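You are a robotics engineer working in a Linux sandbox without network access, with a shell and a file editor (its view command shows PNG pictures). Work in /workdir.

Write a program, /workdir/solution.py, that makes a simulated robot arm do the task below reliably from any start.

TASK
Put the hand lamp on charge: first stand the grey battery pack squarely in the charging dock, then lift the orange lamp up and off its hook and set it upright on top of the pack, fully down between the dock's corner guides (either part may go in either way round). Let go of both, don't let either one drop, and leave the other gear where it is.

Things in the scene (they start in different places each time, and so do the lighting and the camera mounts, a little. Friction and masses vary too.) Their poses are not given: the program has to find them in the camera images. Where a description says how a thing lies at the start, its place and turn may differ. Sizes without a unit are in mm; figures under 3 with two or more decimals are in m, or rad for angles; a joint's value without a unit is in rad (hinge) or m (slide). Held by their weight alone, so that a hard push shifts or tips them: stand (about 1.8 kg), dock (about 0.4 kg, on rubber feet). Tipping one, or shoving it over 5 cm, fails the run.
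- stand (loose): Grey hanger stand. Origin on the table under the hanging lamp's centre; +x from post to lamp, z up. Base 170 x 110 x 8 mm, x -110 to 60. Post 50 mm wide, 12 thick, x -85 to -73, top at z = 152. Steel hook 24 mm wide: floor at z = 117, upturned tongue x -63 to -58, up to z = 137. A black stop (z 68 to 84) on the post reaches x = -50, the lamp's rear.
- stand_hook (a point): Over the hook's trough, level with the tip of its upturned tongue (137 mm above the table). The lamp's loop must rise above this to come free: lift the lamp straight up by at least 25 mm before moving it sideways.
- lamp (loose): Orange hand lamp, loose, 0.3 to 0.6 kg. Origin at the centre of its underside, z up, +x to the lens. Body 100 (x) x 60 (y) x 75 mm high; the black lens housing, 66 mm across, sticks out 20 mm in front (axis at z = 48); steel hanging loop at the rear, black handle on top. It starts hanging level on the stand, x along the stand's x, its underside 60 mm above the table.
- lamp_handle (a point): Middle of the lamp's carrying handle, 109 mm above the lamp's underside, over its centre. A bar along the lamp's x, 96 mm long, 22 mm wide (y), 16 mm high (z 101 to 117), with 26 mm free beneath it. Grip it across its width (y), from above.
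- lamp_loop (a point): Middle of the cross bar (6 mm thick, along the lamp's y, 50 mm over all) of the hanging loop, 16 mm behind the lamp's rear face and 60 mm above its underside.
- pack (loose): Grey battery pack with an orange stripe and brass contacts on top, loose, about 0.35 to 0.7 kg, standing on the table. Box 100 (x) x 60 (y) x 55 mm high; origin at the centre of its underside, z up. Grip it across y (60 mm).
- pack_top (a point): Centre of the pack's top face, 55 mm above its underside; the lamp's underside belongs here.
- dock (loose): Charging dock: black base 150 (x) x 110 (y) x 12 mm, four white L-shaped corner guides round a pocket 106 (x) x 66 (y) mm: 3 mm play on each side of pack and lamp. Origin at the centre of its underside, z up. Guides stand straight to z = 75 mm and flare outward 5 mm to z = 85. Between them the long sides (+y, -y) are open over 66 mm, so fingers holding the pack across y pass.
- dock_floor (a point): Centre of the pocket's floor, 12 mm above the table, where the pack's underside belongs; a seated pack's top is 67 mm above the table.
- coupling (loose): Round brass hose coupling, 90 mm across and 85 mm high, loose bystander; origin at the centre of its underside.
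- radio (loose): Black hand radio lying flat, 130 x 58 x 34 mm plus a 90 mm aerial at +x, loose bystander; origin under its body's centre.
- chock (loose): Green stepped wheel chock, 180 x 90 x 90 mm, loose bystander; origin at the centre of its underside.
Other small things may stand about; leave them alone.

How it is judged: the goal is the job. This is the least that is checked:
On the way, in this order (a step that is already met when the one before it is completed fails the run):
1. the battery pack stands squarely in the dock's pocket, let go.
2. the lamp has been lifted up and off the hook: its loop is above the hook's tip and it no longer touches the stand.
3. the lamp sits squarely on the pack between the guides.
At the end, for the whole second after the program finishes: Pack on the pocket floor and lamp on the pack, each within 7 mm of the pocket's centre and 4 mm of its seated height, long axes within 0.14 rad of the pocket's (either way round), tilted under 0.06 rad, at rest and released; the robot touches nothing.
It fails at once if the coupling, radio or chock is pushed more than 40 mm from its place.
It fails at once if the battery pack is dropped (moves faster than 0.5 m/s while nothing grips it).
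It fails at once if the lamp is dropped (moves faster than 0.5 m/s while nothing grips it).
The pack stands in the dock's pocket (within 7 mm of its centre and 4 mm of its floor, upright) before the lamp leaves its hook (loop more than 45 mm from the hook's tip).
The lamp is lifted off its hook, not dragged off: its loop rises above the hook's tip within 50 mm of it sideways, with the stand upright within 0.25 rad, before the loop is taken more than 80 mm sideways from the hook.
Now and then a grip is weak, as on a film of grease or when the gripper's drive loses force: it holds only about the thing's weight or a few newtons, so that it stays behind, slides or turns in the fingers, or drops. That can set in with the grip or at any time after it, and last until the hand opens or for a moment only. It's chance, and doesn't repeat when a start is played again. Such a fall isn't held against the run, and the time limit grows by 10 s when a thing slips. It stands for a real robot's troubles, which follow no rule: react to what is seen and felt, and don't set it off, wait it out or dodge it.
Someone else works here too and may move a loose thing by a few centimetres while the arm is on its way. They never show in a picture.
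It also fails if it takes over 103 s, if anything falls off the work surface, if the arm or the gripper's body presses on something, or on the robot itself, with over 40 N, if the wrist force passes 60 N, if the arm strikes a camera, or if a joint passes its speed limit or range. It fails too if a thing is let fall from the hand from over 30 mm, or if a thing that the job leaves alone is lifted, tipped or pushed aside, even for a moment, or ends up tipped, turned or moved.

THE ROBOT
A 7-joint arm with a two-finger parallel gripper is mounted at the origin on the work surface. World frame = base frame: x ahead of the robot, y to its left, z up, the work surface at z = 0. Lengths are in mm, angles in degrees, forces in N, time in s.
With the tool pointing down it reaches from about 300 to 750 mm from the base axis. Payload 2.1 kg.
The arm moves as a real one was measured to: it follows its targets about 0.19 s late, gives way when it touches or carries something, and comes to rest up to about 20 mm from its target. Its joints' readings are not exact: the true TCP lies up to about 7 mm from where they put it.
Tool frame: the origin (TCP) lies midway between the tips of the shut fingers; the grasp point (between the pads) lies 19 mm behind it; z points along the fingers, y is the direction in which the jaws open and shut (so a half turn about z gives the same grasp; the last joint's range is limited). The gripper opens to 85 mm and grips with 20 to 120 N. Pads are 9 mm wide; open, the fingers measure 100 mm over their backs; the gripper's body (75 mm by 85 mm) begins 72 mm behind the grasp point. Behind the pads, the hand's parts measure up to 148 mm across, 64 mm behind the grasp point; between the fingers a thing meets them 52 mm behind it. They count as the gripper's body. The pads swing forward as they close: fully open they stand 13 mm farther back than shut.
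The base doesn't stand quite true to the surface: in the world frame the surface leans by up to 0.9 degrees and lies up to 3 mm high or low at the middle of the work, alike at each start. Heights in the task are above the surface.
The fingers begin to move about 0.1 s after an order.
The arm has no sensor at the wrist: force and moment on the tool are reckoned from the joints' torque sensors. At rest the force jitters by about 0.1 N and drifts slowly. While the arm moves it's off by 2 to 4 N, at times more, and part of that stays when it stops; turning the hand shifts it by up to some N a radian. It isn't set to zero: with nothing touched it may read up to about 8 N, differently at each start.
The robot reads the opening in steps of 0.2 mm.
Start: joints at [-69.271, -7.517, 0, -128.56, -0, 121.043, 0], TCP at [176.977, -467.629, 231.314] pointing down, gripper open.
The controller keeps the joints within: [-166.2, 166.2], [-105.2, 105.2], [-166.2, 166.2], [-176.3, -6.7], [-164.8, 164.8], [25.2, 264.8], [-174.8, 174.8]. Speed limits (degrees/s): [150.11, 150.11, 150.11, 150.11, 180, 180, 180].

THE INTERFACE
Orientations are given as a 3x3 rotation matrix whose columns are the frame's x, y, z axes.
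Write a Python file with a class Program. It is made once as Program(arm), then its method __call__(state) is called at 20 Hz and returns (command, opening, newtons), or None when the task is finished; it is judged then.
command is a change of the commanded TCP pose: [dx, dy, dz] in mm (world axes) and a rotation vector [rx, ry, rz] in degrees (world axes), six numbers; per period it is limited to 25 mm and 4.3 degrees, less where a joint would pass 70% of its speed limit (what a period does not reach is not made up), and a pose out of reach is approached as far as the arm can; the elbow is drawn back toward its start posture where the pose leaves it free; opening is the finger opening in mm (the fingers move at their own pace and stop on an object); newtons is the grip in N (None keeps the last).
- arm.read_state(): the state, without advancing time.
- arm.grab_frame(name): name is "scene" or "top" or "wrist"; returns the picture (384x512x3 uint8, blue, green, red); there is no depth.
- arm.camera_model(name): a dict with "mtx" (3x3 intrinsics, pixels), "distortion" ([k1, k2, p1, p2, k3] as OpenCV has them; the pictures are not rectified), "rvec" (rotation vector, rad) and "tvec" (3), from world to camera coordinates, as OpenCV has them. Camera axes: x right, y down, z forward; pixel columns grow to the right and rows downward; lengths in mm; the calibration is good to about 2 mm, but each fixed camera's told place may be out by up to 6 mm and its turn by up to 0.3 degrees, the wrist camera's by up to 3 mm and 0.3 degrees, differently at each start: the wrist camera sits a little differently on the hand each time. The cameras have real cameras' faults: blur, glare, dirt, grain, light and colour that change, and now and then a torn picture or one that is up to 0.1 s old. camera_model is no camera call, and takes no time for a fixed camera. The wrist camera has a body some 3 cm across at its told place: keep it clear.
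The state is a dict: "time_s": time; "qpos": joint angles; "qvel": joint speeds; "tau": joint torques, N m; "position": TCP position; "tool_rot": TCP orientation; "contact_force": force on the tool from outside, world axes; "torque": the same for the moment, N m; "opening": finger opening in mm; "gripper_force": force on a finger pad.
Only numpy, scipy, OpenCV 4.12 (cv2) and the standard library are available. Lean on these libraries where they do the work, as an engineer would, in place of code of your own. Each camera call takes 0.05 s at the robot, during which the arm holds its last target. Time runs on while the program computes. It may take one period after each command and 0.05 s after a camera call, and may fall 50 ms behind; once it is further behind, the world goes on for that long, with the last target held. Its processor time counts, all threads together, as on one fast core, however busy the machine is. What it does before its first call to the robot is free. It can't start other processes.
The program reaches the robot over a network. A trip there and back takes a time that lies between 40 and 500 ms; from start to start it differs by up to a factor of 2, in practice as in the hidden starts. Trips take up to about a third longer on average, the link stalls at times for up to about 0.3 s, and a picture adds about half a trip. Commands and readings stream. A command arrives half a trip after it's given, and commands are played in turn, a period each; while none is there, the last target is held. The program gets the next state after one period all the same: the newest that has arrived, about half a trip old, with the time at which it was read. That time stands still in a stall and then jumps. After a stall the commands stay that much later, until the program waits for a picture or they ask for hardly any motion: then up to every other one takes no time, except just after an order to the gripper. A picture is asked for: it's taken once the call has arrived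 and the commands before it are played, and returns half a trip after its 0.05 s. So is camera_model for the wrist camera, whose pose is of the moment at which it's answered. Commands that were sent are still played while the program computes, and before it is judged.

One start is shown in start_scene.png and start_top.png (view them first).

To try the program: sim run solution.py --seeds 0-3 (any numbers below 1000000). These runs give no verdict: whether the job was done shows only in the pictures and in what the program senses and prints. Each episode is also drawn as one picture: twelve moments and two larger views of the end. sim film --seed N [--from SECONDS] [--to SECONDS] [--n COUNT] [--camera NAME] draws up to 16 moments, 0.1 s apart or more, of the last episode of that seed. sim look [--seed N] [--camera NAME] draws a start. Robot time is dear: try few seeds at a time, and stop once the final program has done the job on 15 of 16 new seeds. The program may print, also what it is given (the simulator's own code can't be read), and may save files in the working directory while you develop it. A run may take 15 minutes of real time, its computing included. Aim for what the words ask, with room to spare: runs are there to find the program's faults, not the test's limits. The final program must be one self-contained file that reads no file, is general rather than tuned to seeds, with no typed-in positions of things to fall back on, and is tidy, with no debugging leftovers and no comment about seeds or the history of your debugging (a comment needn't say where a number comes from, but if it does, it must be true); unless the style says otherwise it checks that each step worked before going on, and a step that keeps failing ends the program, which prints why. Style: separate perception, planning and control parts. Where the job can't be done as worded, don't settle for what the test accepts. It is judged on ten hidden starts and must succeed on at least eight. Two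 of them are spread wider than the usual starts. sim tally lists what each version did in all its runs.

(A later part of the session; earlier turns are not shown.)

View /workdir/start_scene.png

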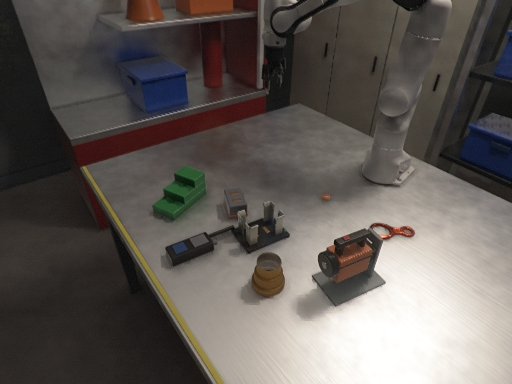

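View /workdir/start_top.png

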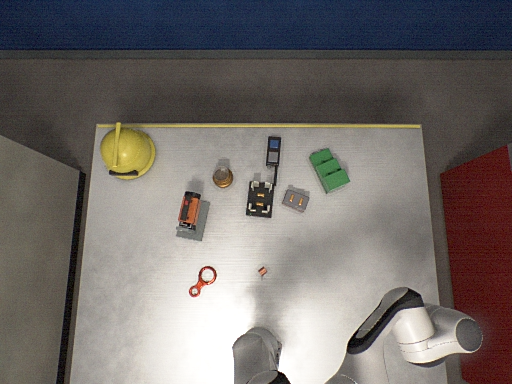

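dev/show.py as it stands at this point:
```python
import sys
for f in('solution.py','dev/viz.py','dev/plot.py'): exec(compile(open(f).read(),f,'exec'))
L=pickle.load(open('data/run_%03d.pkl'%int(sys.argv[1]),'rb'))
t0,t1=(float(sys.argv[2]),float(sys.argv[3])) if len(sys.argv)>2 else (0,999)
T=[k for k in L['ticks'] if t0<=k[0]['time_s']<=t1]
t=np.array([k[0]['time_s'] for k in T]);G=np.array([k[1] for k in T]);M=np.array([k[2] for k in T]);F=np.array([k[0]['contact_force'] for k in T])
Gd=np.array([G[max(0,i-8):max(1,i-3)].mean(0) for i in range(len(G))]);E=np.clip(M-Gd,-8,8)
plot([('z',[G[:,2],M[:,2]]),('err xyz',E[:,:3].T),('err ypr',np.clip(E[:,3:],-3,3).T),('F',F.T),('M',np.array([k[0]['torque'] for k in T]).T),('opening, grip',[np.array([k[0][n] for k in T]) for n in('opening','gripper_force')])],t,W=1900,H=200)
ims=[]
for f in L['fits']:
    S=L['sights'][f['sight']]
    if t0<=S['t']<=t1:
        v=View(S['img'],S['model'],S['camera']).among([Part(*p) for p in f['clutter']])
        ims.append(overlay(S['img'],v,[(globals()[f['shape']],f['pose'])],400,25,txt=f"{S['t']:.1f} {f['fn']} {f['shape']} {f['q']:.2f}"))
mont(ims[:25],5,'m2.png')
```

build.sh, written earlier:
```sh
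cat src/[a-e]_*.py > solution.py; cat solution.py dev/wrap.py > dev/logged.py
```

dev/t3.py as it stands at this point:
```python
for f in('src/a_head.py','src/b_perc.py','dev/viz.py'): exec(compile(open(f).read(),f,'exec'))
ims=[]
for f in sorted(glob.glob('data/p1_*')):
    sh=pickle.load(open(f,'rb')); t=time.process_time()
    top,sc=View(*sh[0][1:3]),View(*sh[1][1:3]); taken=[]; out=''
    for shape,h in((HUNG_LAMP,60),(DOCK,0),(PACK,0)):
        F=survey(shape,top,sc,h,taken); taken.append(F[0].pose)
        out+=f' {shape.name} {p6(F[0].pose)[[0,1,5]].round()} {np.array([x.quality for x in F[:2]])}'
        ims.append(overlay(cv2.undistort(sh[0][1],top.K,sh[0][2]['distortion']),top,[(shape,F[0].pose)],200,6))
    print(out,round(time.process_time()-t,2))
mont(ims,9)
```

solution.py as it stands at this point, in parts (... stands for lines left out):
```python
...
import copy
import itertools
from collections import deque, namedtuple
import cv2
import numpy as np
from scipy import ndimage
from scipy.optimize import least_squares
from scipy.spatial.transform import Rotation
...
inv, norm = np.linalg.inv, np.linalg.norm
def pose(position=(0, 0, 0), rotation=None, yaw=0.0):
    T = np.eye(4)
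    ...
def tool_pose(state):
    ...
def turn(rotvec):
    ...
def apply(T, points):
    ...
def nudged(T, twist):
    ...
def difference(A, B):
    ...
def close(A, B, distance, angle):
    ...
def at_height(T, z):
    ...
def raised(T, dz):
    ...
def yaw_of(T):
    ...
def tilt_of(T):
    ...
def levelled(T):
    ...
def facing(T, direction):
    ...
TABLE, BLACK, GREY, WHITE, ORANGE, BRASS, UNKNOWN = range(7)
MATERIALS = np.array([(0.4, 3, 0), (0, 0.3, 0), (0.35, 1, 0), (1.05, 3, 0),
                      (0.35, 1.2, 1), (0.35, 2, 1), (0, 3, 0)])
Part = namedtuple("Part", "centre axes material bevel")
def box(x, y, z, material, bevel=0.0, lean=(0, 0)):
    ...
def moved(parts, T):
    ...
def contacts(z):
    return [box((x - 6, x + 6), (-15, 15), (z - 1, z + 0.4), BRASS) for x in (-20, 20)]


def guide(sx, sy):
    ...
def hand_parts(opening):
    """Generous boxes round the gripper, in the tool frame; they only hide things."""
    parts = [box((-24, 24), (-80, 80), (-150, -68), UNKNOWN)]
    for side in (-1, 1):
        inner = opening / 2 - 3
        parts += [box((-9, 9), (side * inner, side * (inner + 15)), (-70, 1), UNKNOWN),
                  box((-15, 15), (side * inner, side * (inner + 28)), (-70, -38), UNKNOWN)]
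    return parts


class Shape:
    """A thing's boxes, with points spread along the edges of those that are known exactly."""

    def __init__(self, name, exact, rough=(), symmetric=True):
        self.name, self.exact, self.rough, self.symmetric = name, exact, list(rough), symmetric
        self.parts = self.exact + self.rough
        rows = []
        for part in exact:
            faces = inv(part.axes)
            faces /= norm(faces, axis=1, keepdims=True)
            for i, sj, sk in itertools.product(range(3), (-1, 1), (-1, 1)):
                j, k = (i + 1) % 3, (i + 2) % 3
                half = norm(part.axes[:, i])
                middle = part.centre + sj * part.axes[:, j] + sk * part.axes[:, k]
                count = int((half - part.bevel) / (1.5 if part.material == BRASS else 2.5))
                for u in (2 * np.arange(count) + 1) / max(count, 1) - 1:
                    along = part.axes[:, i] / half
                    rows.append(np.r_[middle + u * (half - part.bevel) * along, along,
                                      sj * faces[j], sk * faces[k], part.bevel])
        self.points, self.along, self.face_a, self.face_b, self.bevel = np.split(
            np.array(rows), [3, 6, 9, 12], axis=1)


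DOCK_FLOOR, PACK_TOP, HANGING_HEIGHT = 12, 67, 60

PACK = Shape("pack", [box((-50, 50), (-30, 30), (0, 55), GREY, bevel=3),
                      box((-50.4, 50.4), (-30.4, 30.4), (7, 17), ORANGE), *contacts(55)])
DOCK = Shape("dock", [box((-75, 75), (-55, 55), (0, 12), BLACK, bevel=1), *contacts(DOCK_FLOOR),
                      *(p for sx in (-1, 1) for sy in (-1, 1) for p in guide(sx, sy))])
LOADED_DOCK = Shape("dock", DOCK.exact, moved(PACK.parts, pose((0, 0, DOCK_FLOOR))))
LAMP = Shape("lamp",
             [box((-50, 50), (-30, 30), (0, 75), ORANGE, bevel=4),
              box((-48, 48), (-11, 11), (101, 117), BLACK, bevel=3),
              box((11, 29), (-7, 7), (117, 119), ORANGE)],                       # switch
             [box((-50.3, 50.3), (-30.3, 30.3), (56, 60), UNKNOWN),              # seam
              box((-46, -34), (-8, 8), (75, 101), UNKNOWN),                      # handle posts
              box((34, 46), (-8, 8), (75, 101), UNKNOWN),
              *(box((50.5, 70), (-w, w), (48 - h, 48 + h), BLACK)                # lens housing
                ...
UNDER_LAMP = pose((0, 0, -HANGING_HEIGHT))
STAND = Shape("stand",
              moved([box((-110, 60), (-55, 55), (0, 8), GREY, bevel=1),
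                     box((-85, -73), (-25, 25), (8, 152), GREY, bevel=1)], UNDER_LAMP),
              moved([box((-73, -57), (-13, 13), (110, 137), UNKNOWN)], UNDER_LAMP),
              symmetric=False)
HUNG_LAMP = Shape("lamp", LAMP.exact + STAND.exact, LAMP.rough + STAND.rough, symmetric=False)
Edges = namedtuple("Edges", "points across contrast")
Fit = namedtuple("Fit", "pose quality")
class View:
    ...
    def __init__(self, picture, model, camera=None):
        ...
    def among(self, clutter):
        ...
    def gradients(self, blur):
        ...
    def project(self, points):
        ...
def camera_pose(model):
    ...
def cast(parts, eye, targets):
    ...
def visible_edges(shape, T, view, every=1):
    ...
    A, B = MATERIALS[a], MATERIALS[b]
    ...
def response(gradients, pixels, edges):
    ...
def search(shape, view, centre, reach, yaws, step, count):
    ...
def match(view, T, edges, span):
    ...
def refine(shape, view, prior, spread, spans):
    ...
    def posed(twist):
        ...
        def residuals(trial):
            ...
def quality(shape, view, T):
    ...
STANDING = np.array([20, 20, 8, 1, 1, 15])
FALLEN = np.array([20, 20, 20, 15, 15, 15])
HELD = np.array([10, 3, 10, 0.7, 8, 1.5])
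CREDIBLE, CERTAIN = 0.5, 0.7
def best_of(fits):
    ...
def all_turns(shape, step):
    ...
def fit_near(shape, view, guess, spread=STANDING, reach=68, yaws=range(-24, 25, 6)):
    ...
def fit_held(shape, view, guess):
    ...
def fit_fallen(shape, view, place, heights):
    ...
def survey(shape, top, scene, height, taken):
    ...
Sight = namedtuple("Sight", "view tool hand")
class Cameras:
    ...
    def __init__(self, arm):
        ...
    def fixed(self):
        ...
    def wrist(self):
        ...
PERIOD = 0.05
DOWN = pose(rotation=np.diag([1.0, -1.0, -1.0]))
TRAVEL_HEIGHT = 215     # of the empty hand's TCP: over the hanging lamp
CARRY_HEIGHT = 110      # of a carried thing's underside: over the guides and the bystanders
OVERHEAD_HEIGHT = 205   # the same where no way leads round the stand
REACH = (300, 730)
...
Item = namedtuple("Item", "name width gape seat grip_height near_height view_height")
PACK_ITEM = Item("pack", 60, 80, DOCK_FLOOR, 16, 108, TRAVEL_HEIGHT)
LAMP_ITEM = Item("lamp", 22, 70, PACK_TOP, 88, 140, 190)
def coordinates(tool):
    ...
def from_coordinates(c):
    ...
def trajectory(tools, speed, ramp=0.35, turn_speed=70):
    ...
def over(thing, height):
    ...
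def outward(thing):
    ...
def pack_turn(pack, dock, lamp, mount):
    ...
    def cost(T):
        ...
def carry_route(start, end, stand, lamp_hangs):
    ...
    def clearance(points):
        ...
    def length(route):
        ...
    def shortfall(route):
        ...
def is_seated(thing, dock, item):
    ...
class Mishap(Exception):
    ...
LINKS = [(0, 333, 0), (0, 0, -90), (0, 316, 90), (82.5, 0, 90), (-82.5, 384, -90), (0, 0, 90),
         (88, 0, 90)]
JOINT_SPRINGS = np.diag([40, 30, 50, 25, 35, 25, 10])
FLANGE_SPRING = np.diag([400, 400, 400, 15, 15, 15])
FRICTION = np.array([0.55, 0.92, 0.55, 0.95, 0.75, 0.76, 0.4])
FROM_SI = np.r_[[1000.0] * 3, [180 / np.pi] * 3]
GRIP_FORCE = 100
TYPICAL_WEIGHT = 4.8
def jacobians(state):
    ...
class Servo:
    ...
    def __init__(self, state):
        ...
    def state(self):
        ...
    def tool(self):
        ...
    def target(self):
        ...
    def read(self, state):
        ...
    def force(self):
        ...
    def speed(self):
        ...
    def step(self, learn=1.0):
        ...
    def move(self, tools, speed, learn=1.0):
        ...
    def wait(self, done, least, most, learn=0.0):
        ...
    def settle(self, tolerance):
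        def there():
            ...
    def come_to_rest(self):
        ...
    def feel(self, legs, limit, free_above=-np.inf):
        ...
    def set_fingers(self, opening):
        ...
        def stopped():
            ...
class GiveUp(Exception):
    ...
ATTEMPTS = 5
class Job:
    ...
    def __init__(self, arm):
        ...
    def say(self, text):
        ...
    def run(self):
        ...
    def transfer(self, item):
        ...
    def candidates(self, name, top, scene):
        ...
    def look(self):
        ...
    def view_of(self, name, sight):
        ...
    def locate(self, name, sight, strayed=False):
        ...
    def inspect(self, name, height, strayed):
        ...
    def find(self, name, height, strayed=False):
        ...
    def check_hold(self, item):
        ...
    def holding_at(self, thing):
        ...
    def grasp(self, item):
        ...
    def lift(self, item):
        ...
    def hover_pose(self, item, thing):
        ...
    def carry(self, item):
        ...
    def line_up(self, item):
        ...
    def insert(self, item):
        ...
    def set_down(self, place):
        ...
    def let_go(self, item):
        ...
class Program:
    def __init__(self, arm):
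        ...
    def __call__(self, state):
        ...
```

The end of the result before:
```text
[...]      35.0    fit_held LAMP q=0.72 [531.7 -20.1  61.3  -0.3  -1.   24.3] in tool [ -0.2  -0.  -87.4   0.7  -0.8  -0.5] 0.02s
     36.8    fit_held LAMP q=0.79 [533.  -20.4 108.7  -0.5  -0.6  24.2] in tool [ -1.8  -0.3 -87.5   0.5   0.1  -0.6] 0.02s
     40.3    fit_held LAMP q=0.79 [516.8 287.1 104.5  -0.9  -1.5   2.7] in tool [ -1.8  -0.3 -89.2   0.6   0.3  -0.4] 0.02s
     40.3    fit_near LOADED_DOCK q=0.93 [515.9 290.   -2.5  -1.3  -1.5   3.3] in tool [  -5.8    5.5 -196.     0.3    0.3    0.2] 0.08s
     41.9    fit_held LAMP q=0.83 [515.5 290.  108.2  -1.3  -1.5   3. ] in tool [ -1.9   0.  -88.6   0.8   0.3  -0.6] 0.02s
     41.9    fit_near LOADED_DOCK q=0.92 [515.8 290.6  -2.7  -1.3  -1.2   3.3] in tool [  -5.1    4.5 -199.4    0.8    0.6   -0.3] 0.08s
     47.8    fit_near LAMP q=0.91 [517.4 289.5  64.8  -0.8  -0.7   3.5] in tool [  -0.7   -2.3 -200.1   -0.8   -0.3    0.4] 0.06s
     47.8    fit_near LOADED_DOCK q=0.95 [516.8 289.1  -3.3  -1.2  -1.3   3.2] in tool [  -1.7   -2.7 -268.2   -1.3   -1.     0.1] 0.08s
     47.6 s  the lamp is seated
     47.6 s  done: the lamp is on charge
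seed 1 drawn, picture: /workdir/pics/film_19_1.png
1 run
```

```bash
cd /workdir; python3 dev/show.py 0
```

View /workdir/m.png

View /workdir/m2.png

View /workdir/pics/film_19_1.png

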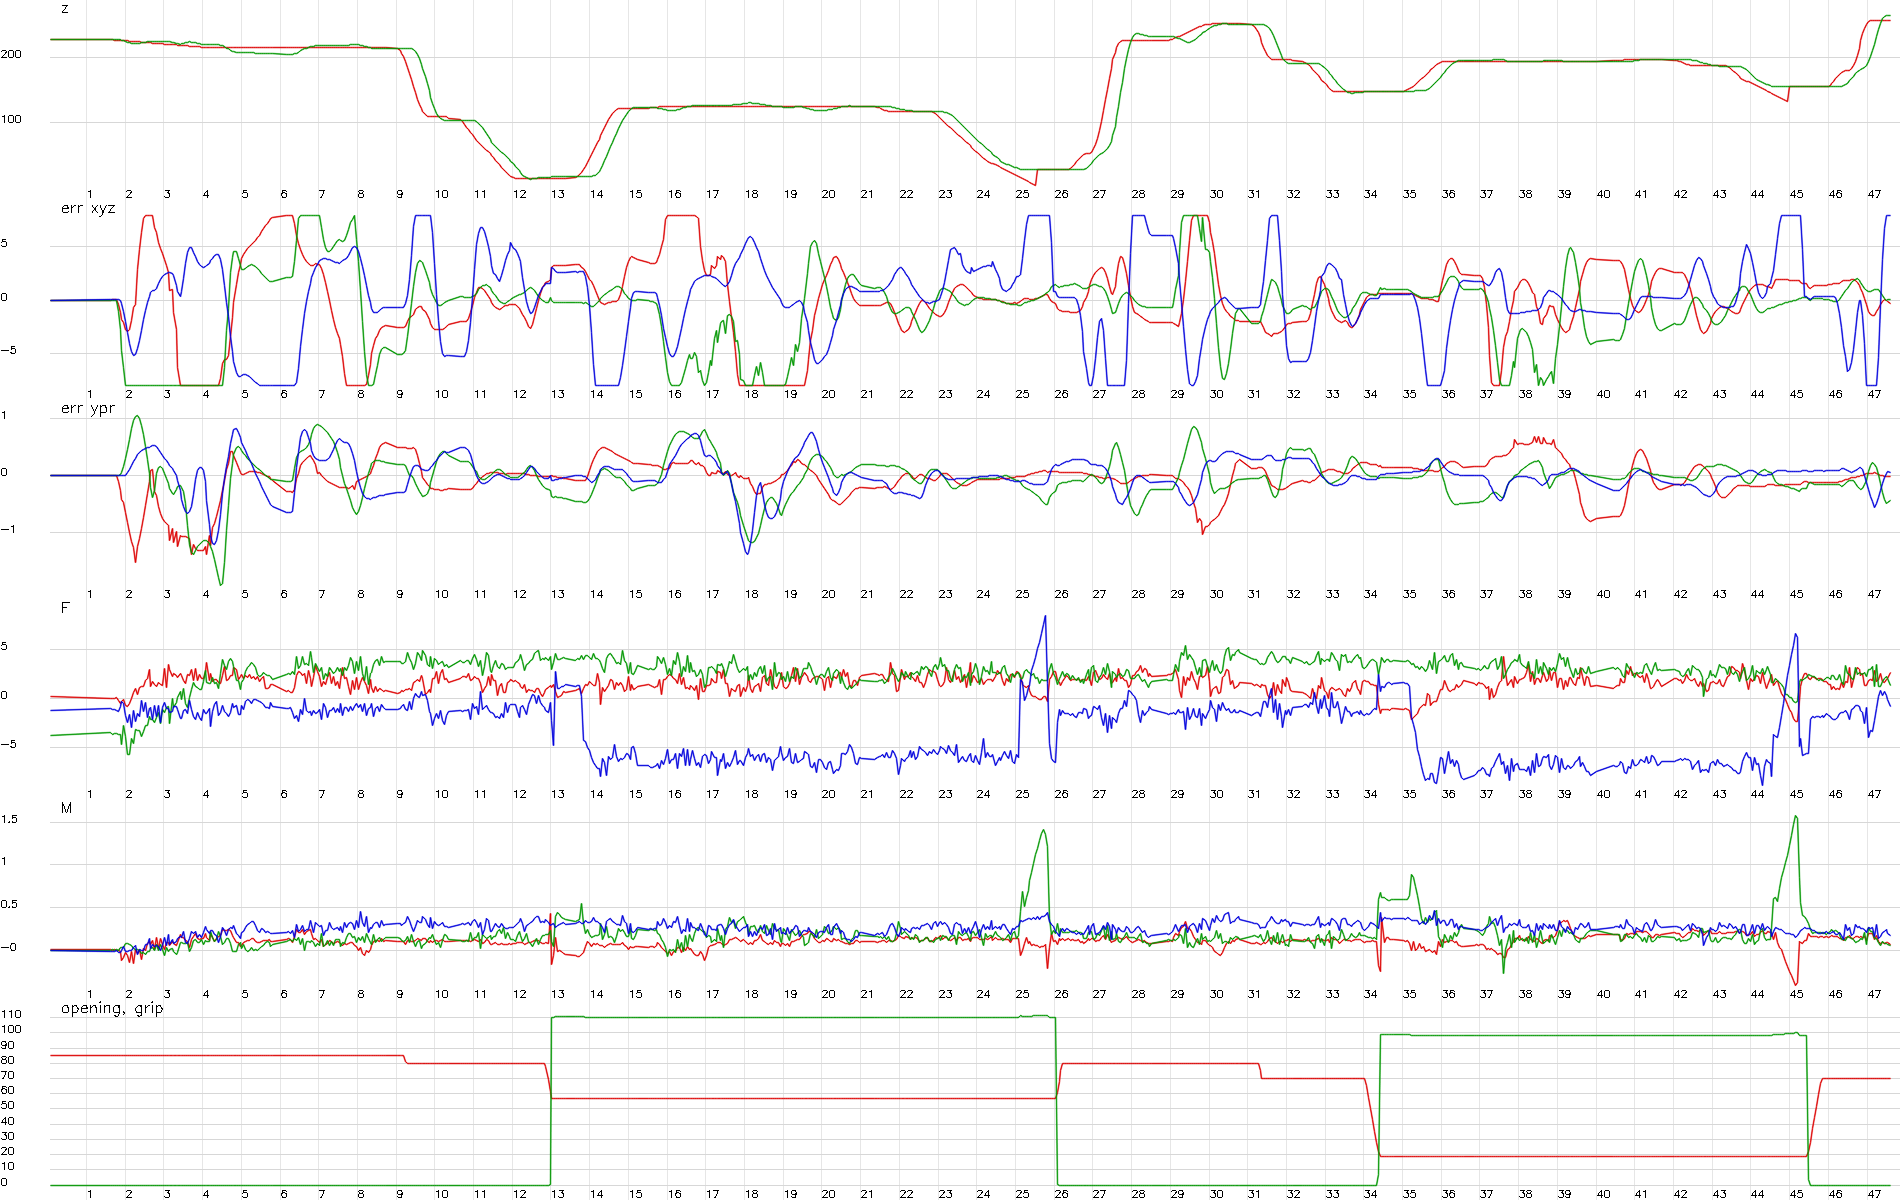

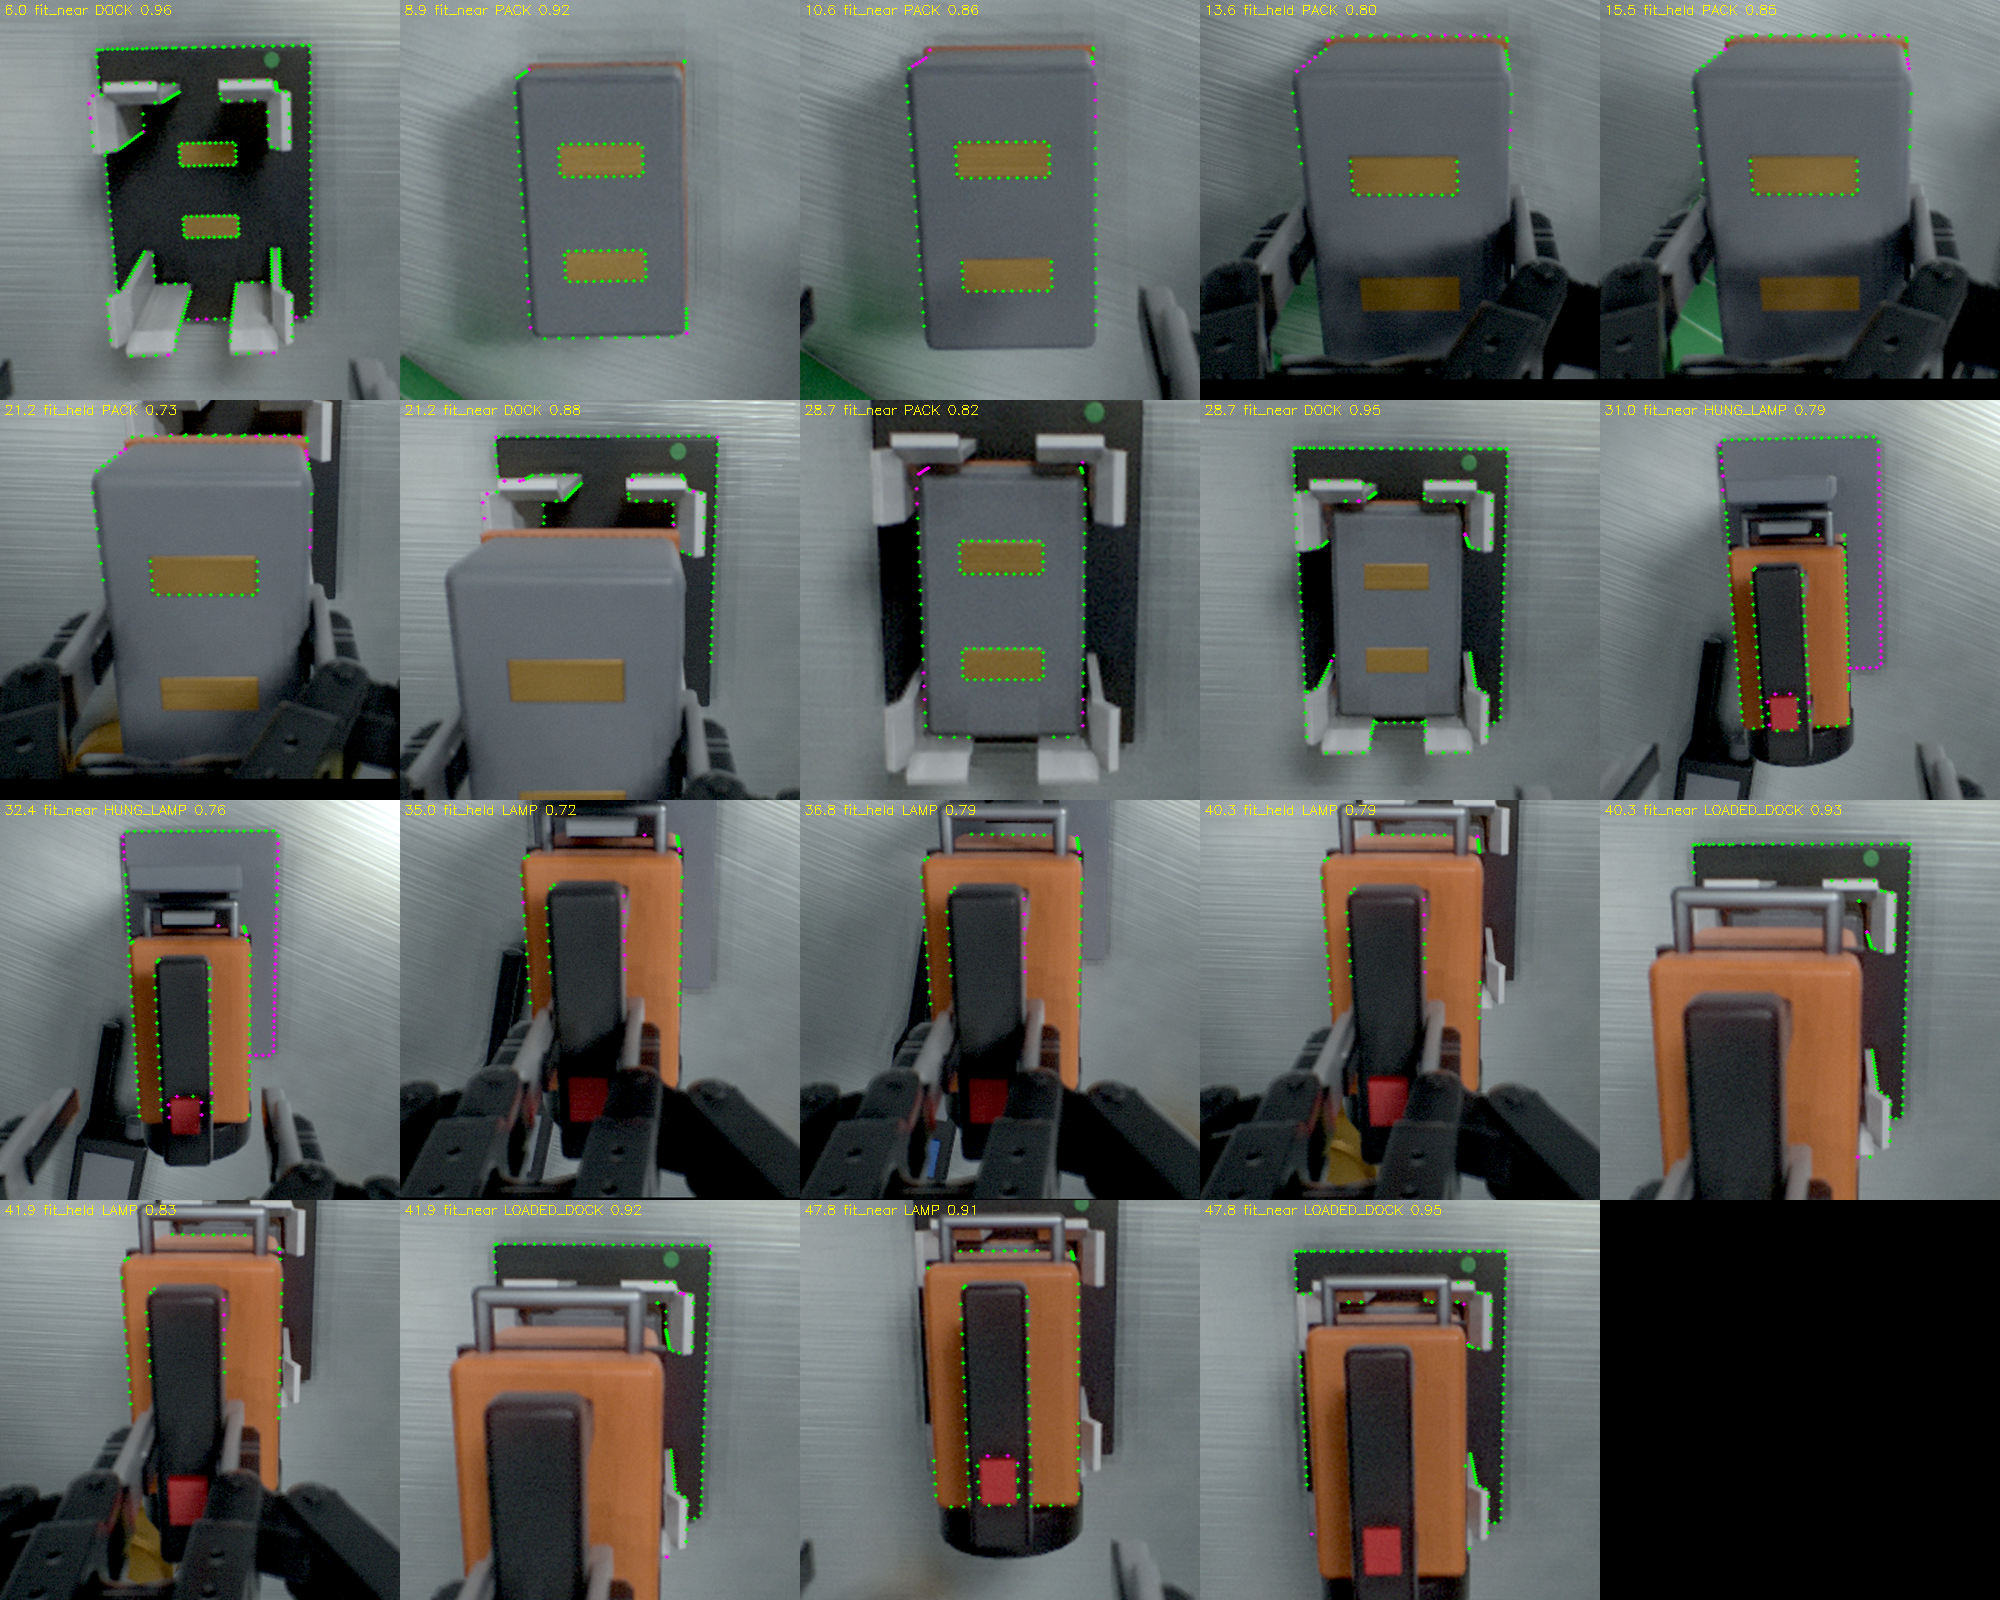

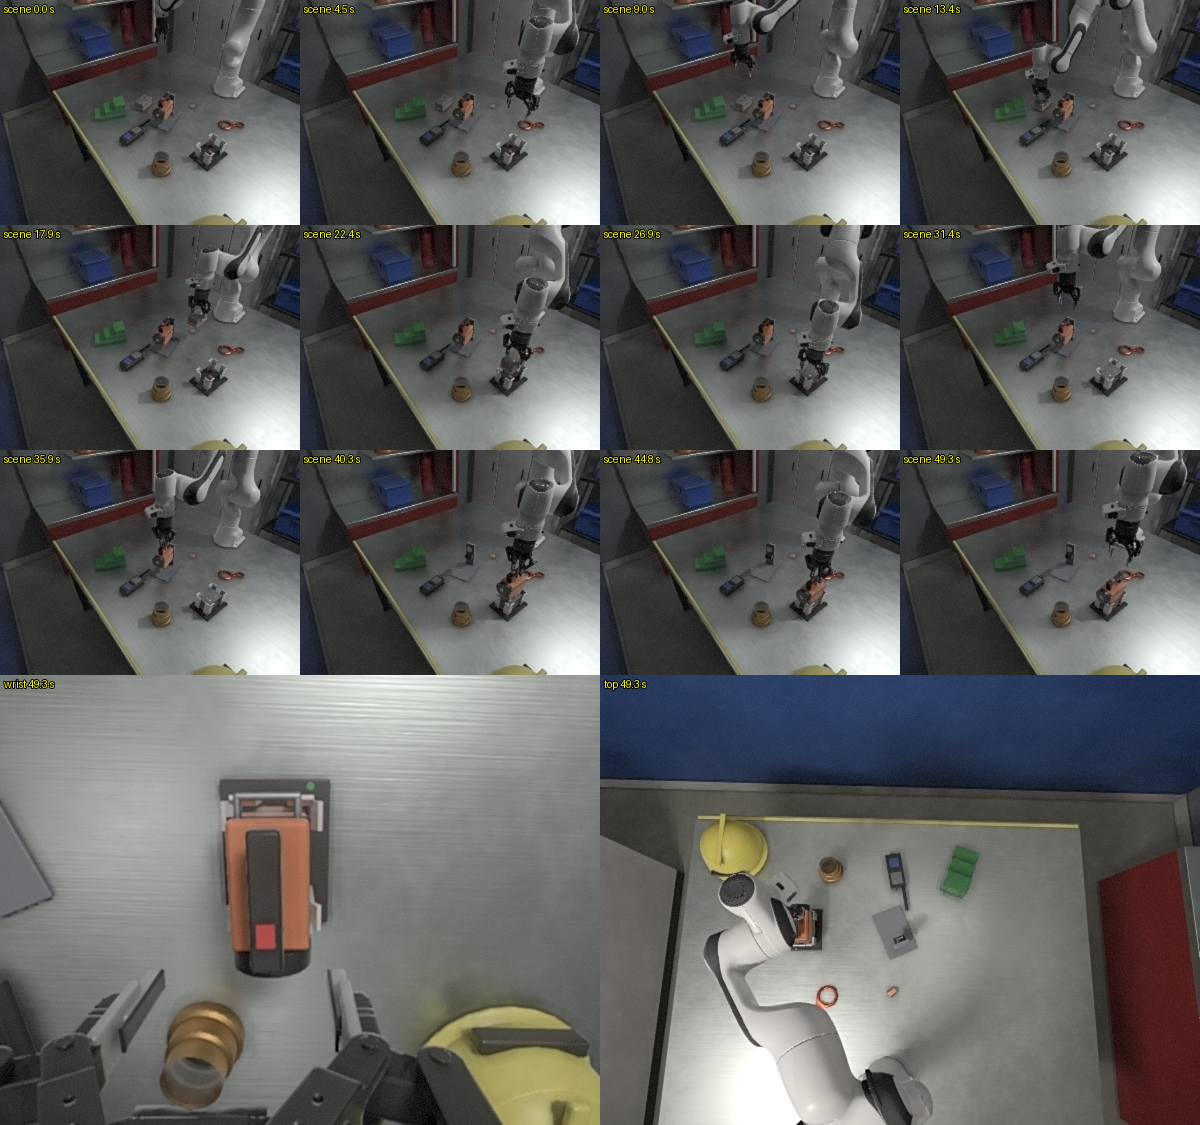

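```bash
cd /workdir; python3 - <<'E'
s=open('src/b_perc.py').read()
s=s.replace("(z - 1, z + 0.4), BRASS","(z, z + 0.4), BRASS")
a=s.index('    parts = [box((-24, 24)');b=s.index('class Shape')
s=s[:a]+'''    parts, tip = [box((-36, 36), (-45, 45), (-150, -112), UNKNOWN)], -13 * (opening / 85) ** 2.5
    for side in (-1, 1):
        pad = opening / 2 - 1
        parts += [box((-9, 9), (side * pad, side * (pad + 15)), (tip - 60, tip + 3), UNKNOWN),
                  box((-15, 15), (side * pad, side * (pad + 36)), (tip - 70, tip - 40), UNKNOWN),
                  box((-22, 22), (side * 4, side * 48), (-112, tip - 52), UNKNOWN,
                      lean=(0, side * (pad - 4)))]
    return parts


'''+s[b:]
s=s.replace('''              box((11, 29), (-7, 7), (117, 119), ORANGE)],                       # switch
''','''              box((11, 29), (-7, 7), (117, 119), ORANGE)],                       # switch
''').replace('''box((-46, -34), (-8, 8), (75, 101), UNKNOWN),                      # handle posts
              box((34, 46), (-8, 8), (75, 101), UNKNOWN),''','''box((-40, -28), (-8, 8), (75, 101), BLACK),                        # handle posts
              box((28, 40), (-8, 8), (75, 101), BLACK),''')
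open('src/b_perc.py','w').write(s)
E
sh build.sh; cat > dev/t4.py <<'E'
for f in('solution.py','dev/viz.py'): exec(compile(open(f).read(),f,'exec'))
L=pickle.load(open('data/run_000.pkl','rb'))
ims=[]
for i in (2,4,9,11):
    S=L['sights'][i]; u,v=np.meshgrid(np.arange(512),np.arange(384)); r=np.stack([u,v,np.ones_like(u)],-1).reshape(-1,3)@inv(S['model']['mtx']).T*100
    m=cast(moved(hand_parts(S['opening']),S['tool']),S['camera'][:3,3],apply(S['camera'],r))[0].reshape(384,512)>0
    im=cv2.resize((255*(S['img']/255.)**.5).astype('u1'),None,fx=1.5,fy=1.5); m=cv2.resize(m.astype('u1'),None,fx=1.5,fy=1.5)
    cv2.drawContours(im,cv2.findContours(m,cv2.RETR_LIST,1)[0],-1,(0,255,255)); ims.append(im)
    
def ortho(S,T,o,a,b,W,H,k=6):
    v=View(S['img'],S['model'],S['camera']); u,w=np.meshgrid(np.arange(W*k)/k,np.arange(H*k)/k)
    P=np.array(o)+u[...,None]*np.array(a)+w[...,None]*np.array(b)
    im=cv2.remap((255*(S['img']/255.)**.6).astype('u1'),v.project(apply(T,P)).astype('f4'),None,cv2.INTER_CUBIC)
    for x in range(0,W,10): im[::3,x*k]=(0,255,255)
    for x in range(0,H,10): im[x*k,::3]=(0,255,255)
    return im
F=[f for f in L['fits'] if 'LAMP' in f['shape']]
for f,z in((F[1],117),(F[-1],117),(F[1],75),(F[3],60)):
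    ims.append(ortho(L['sights'][f['sight']],f['pose'],(-70,50,z),(1,0,0),(0,-1,0),128,96))
mont(ims,2)
E
python3 dev/t4.py
```

View /workdir/m.png

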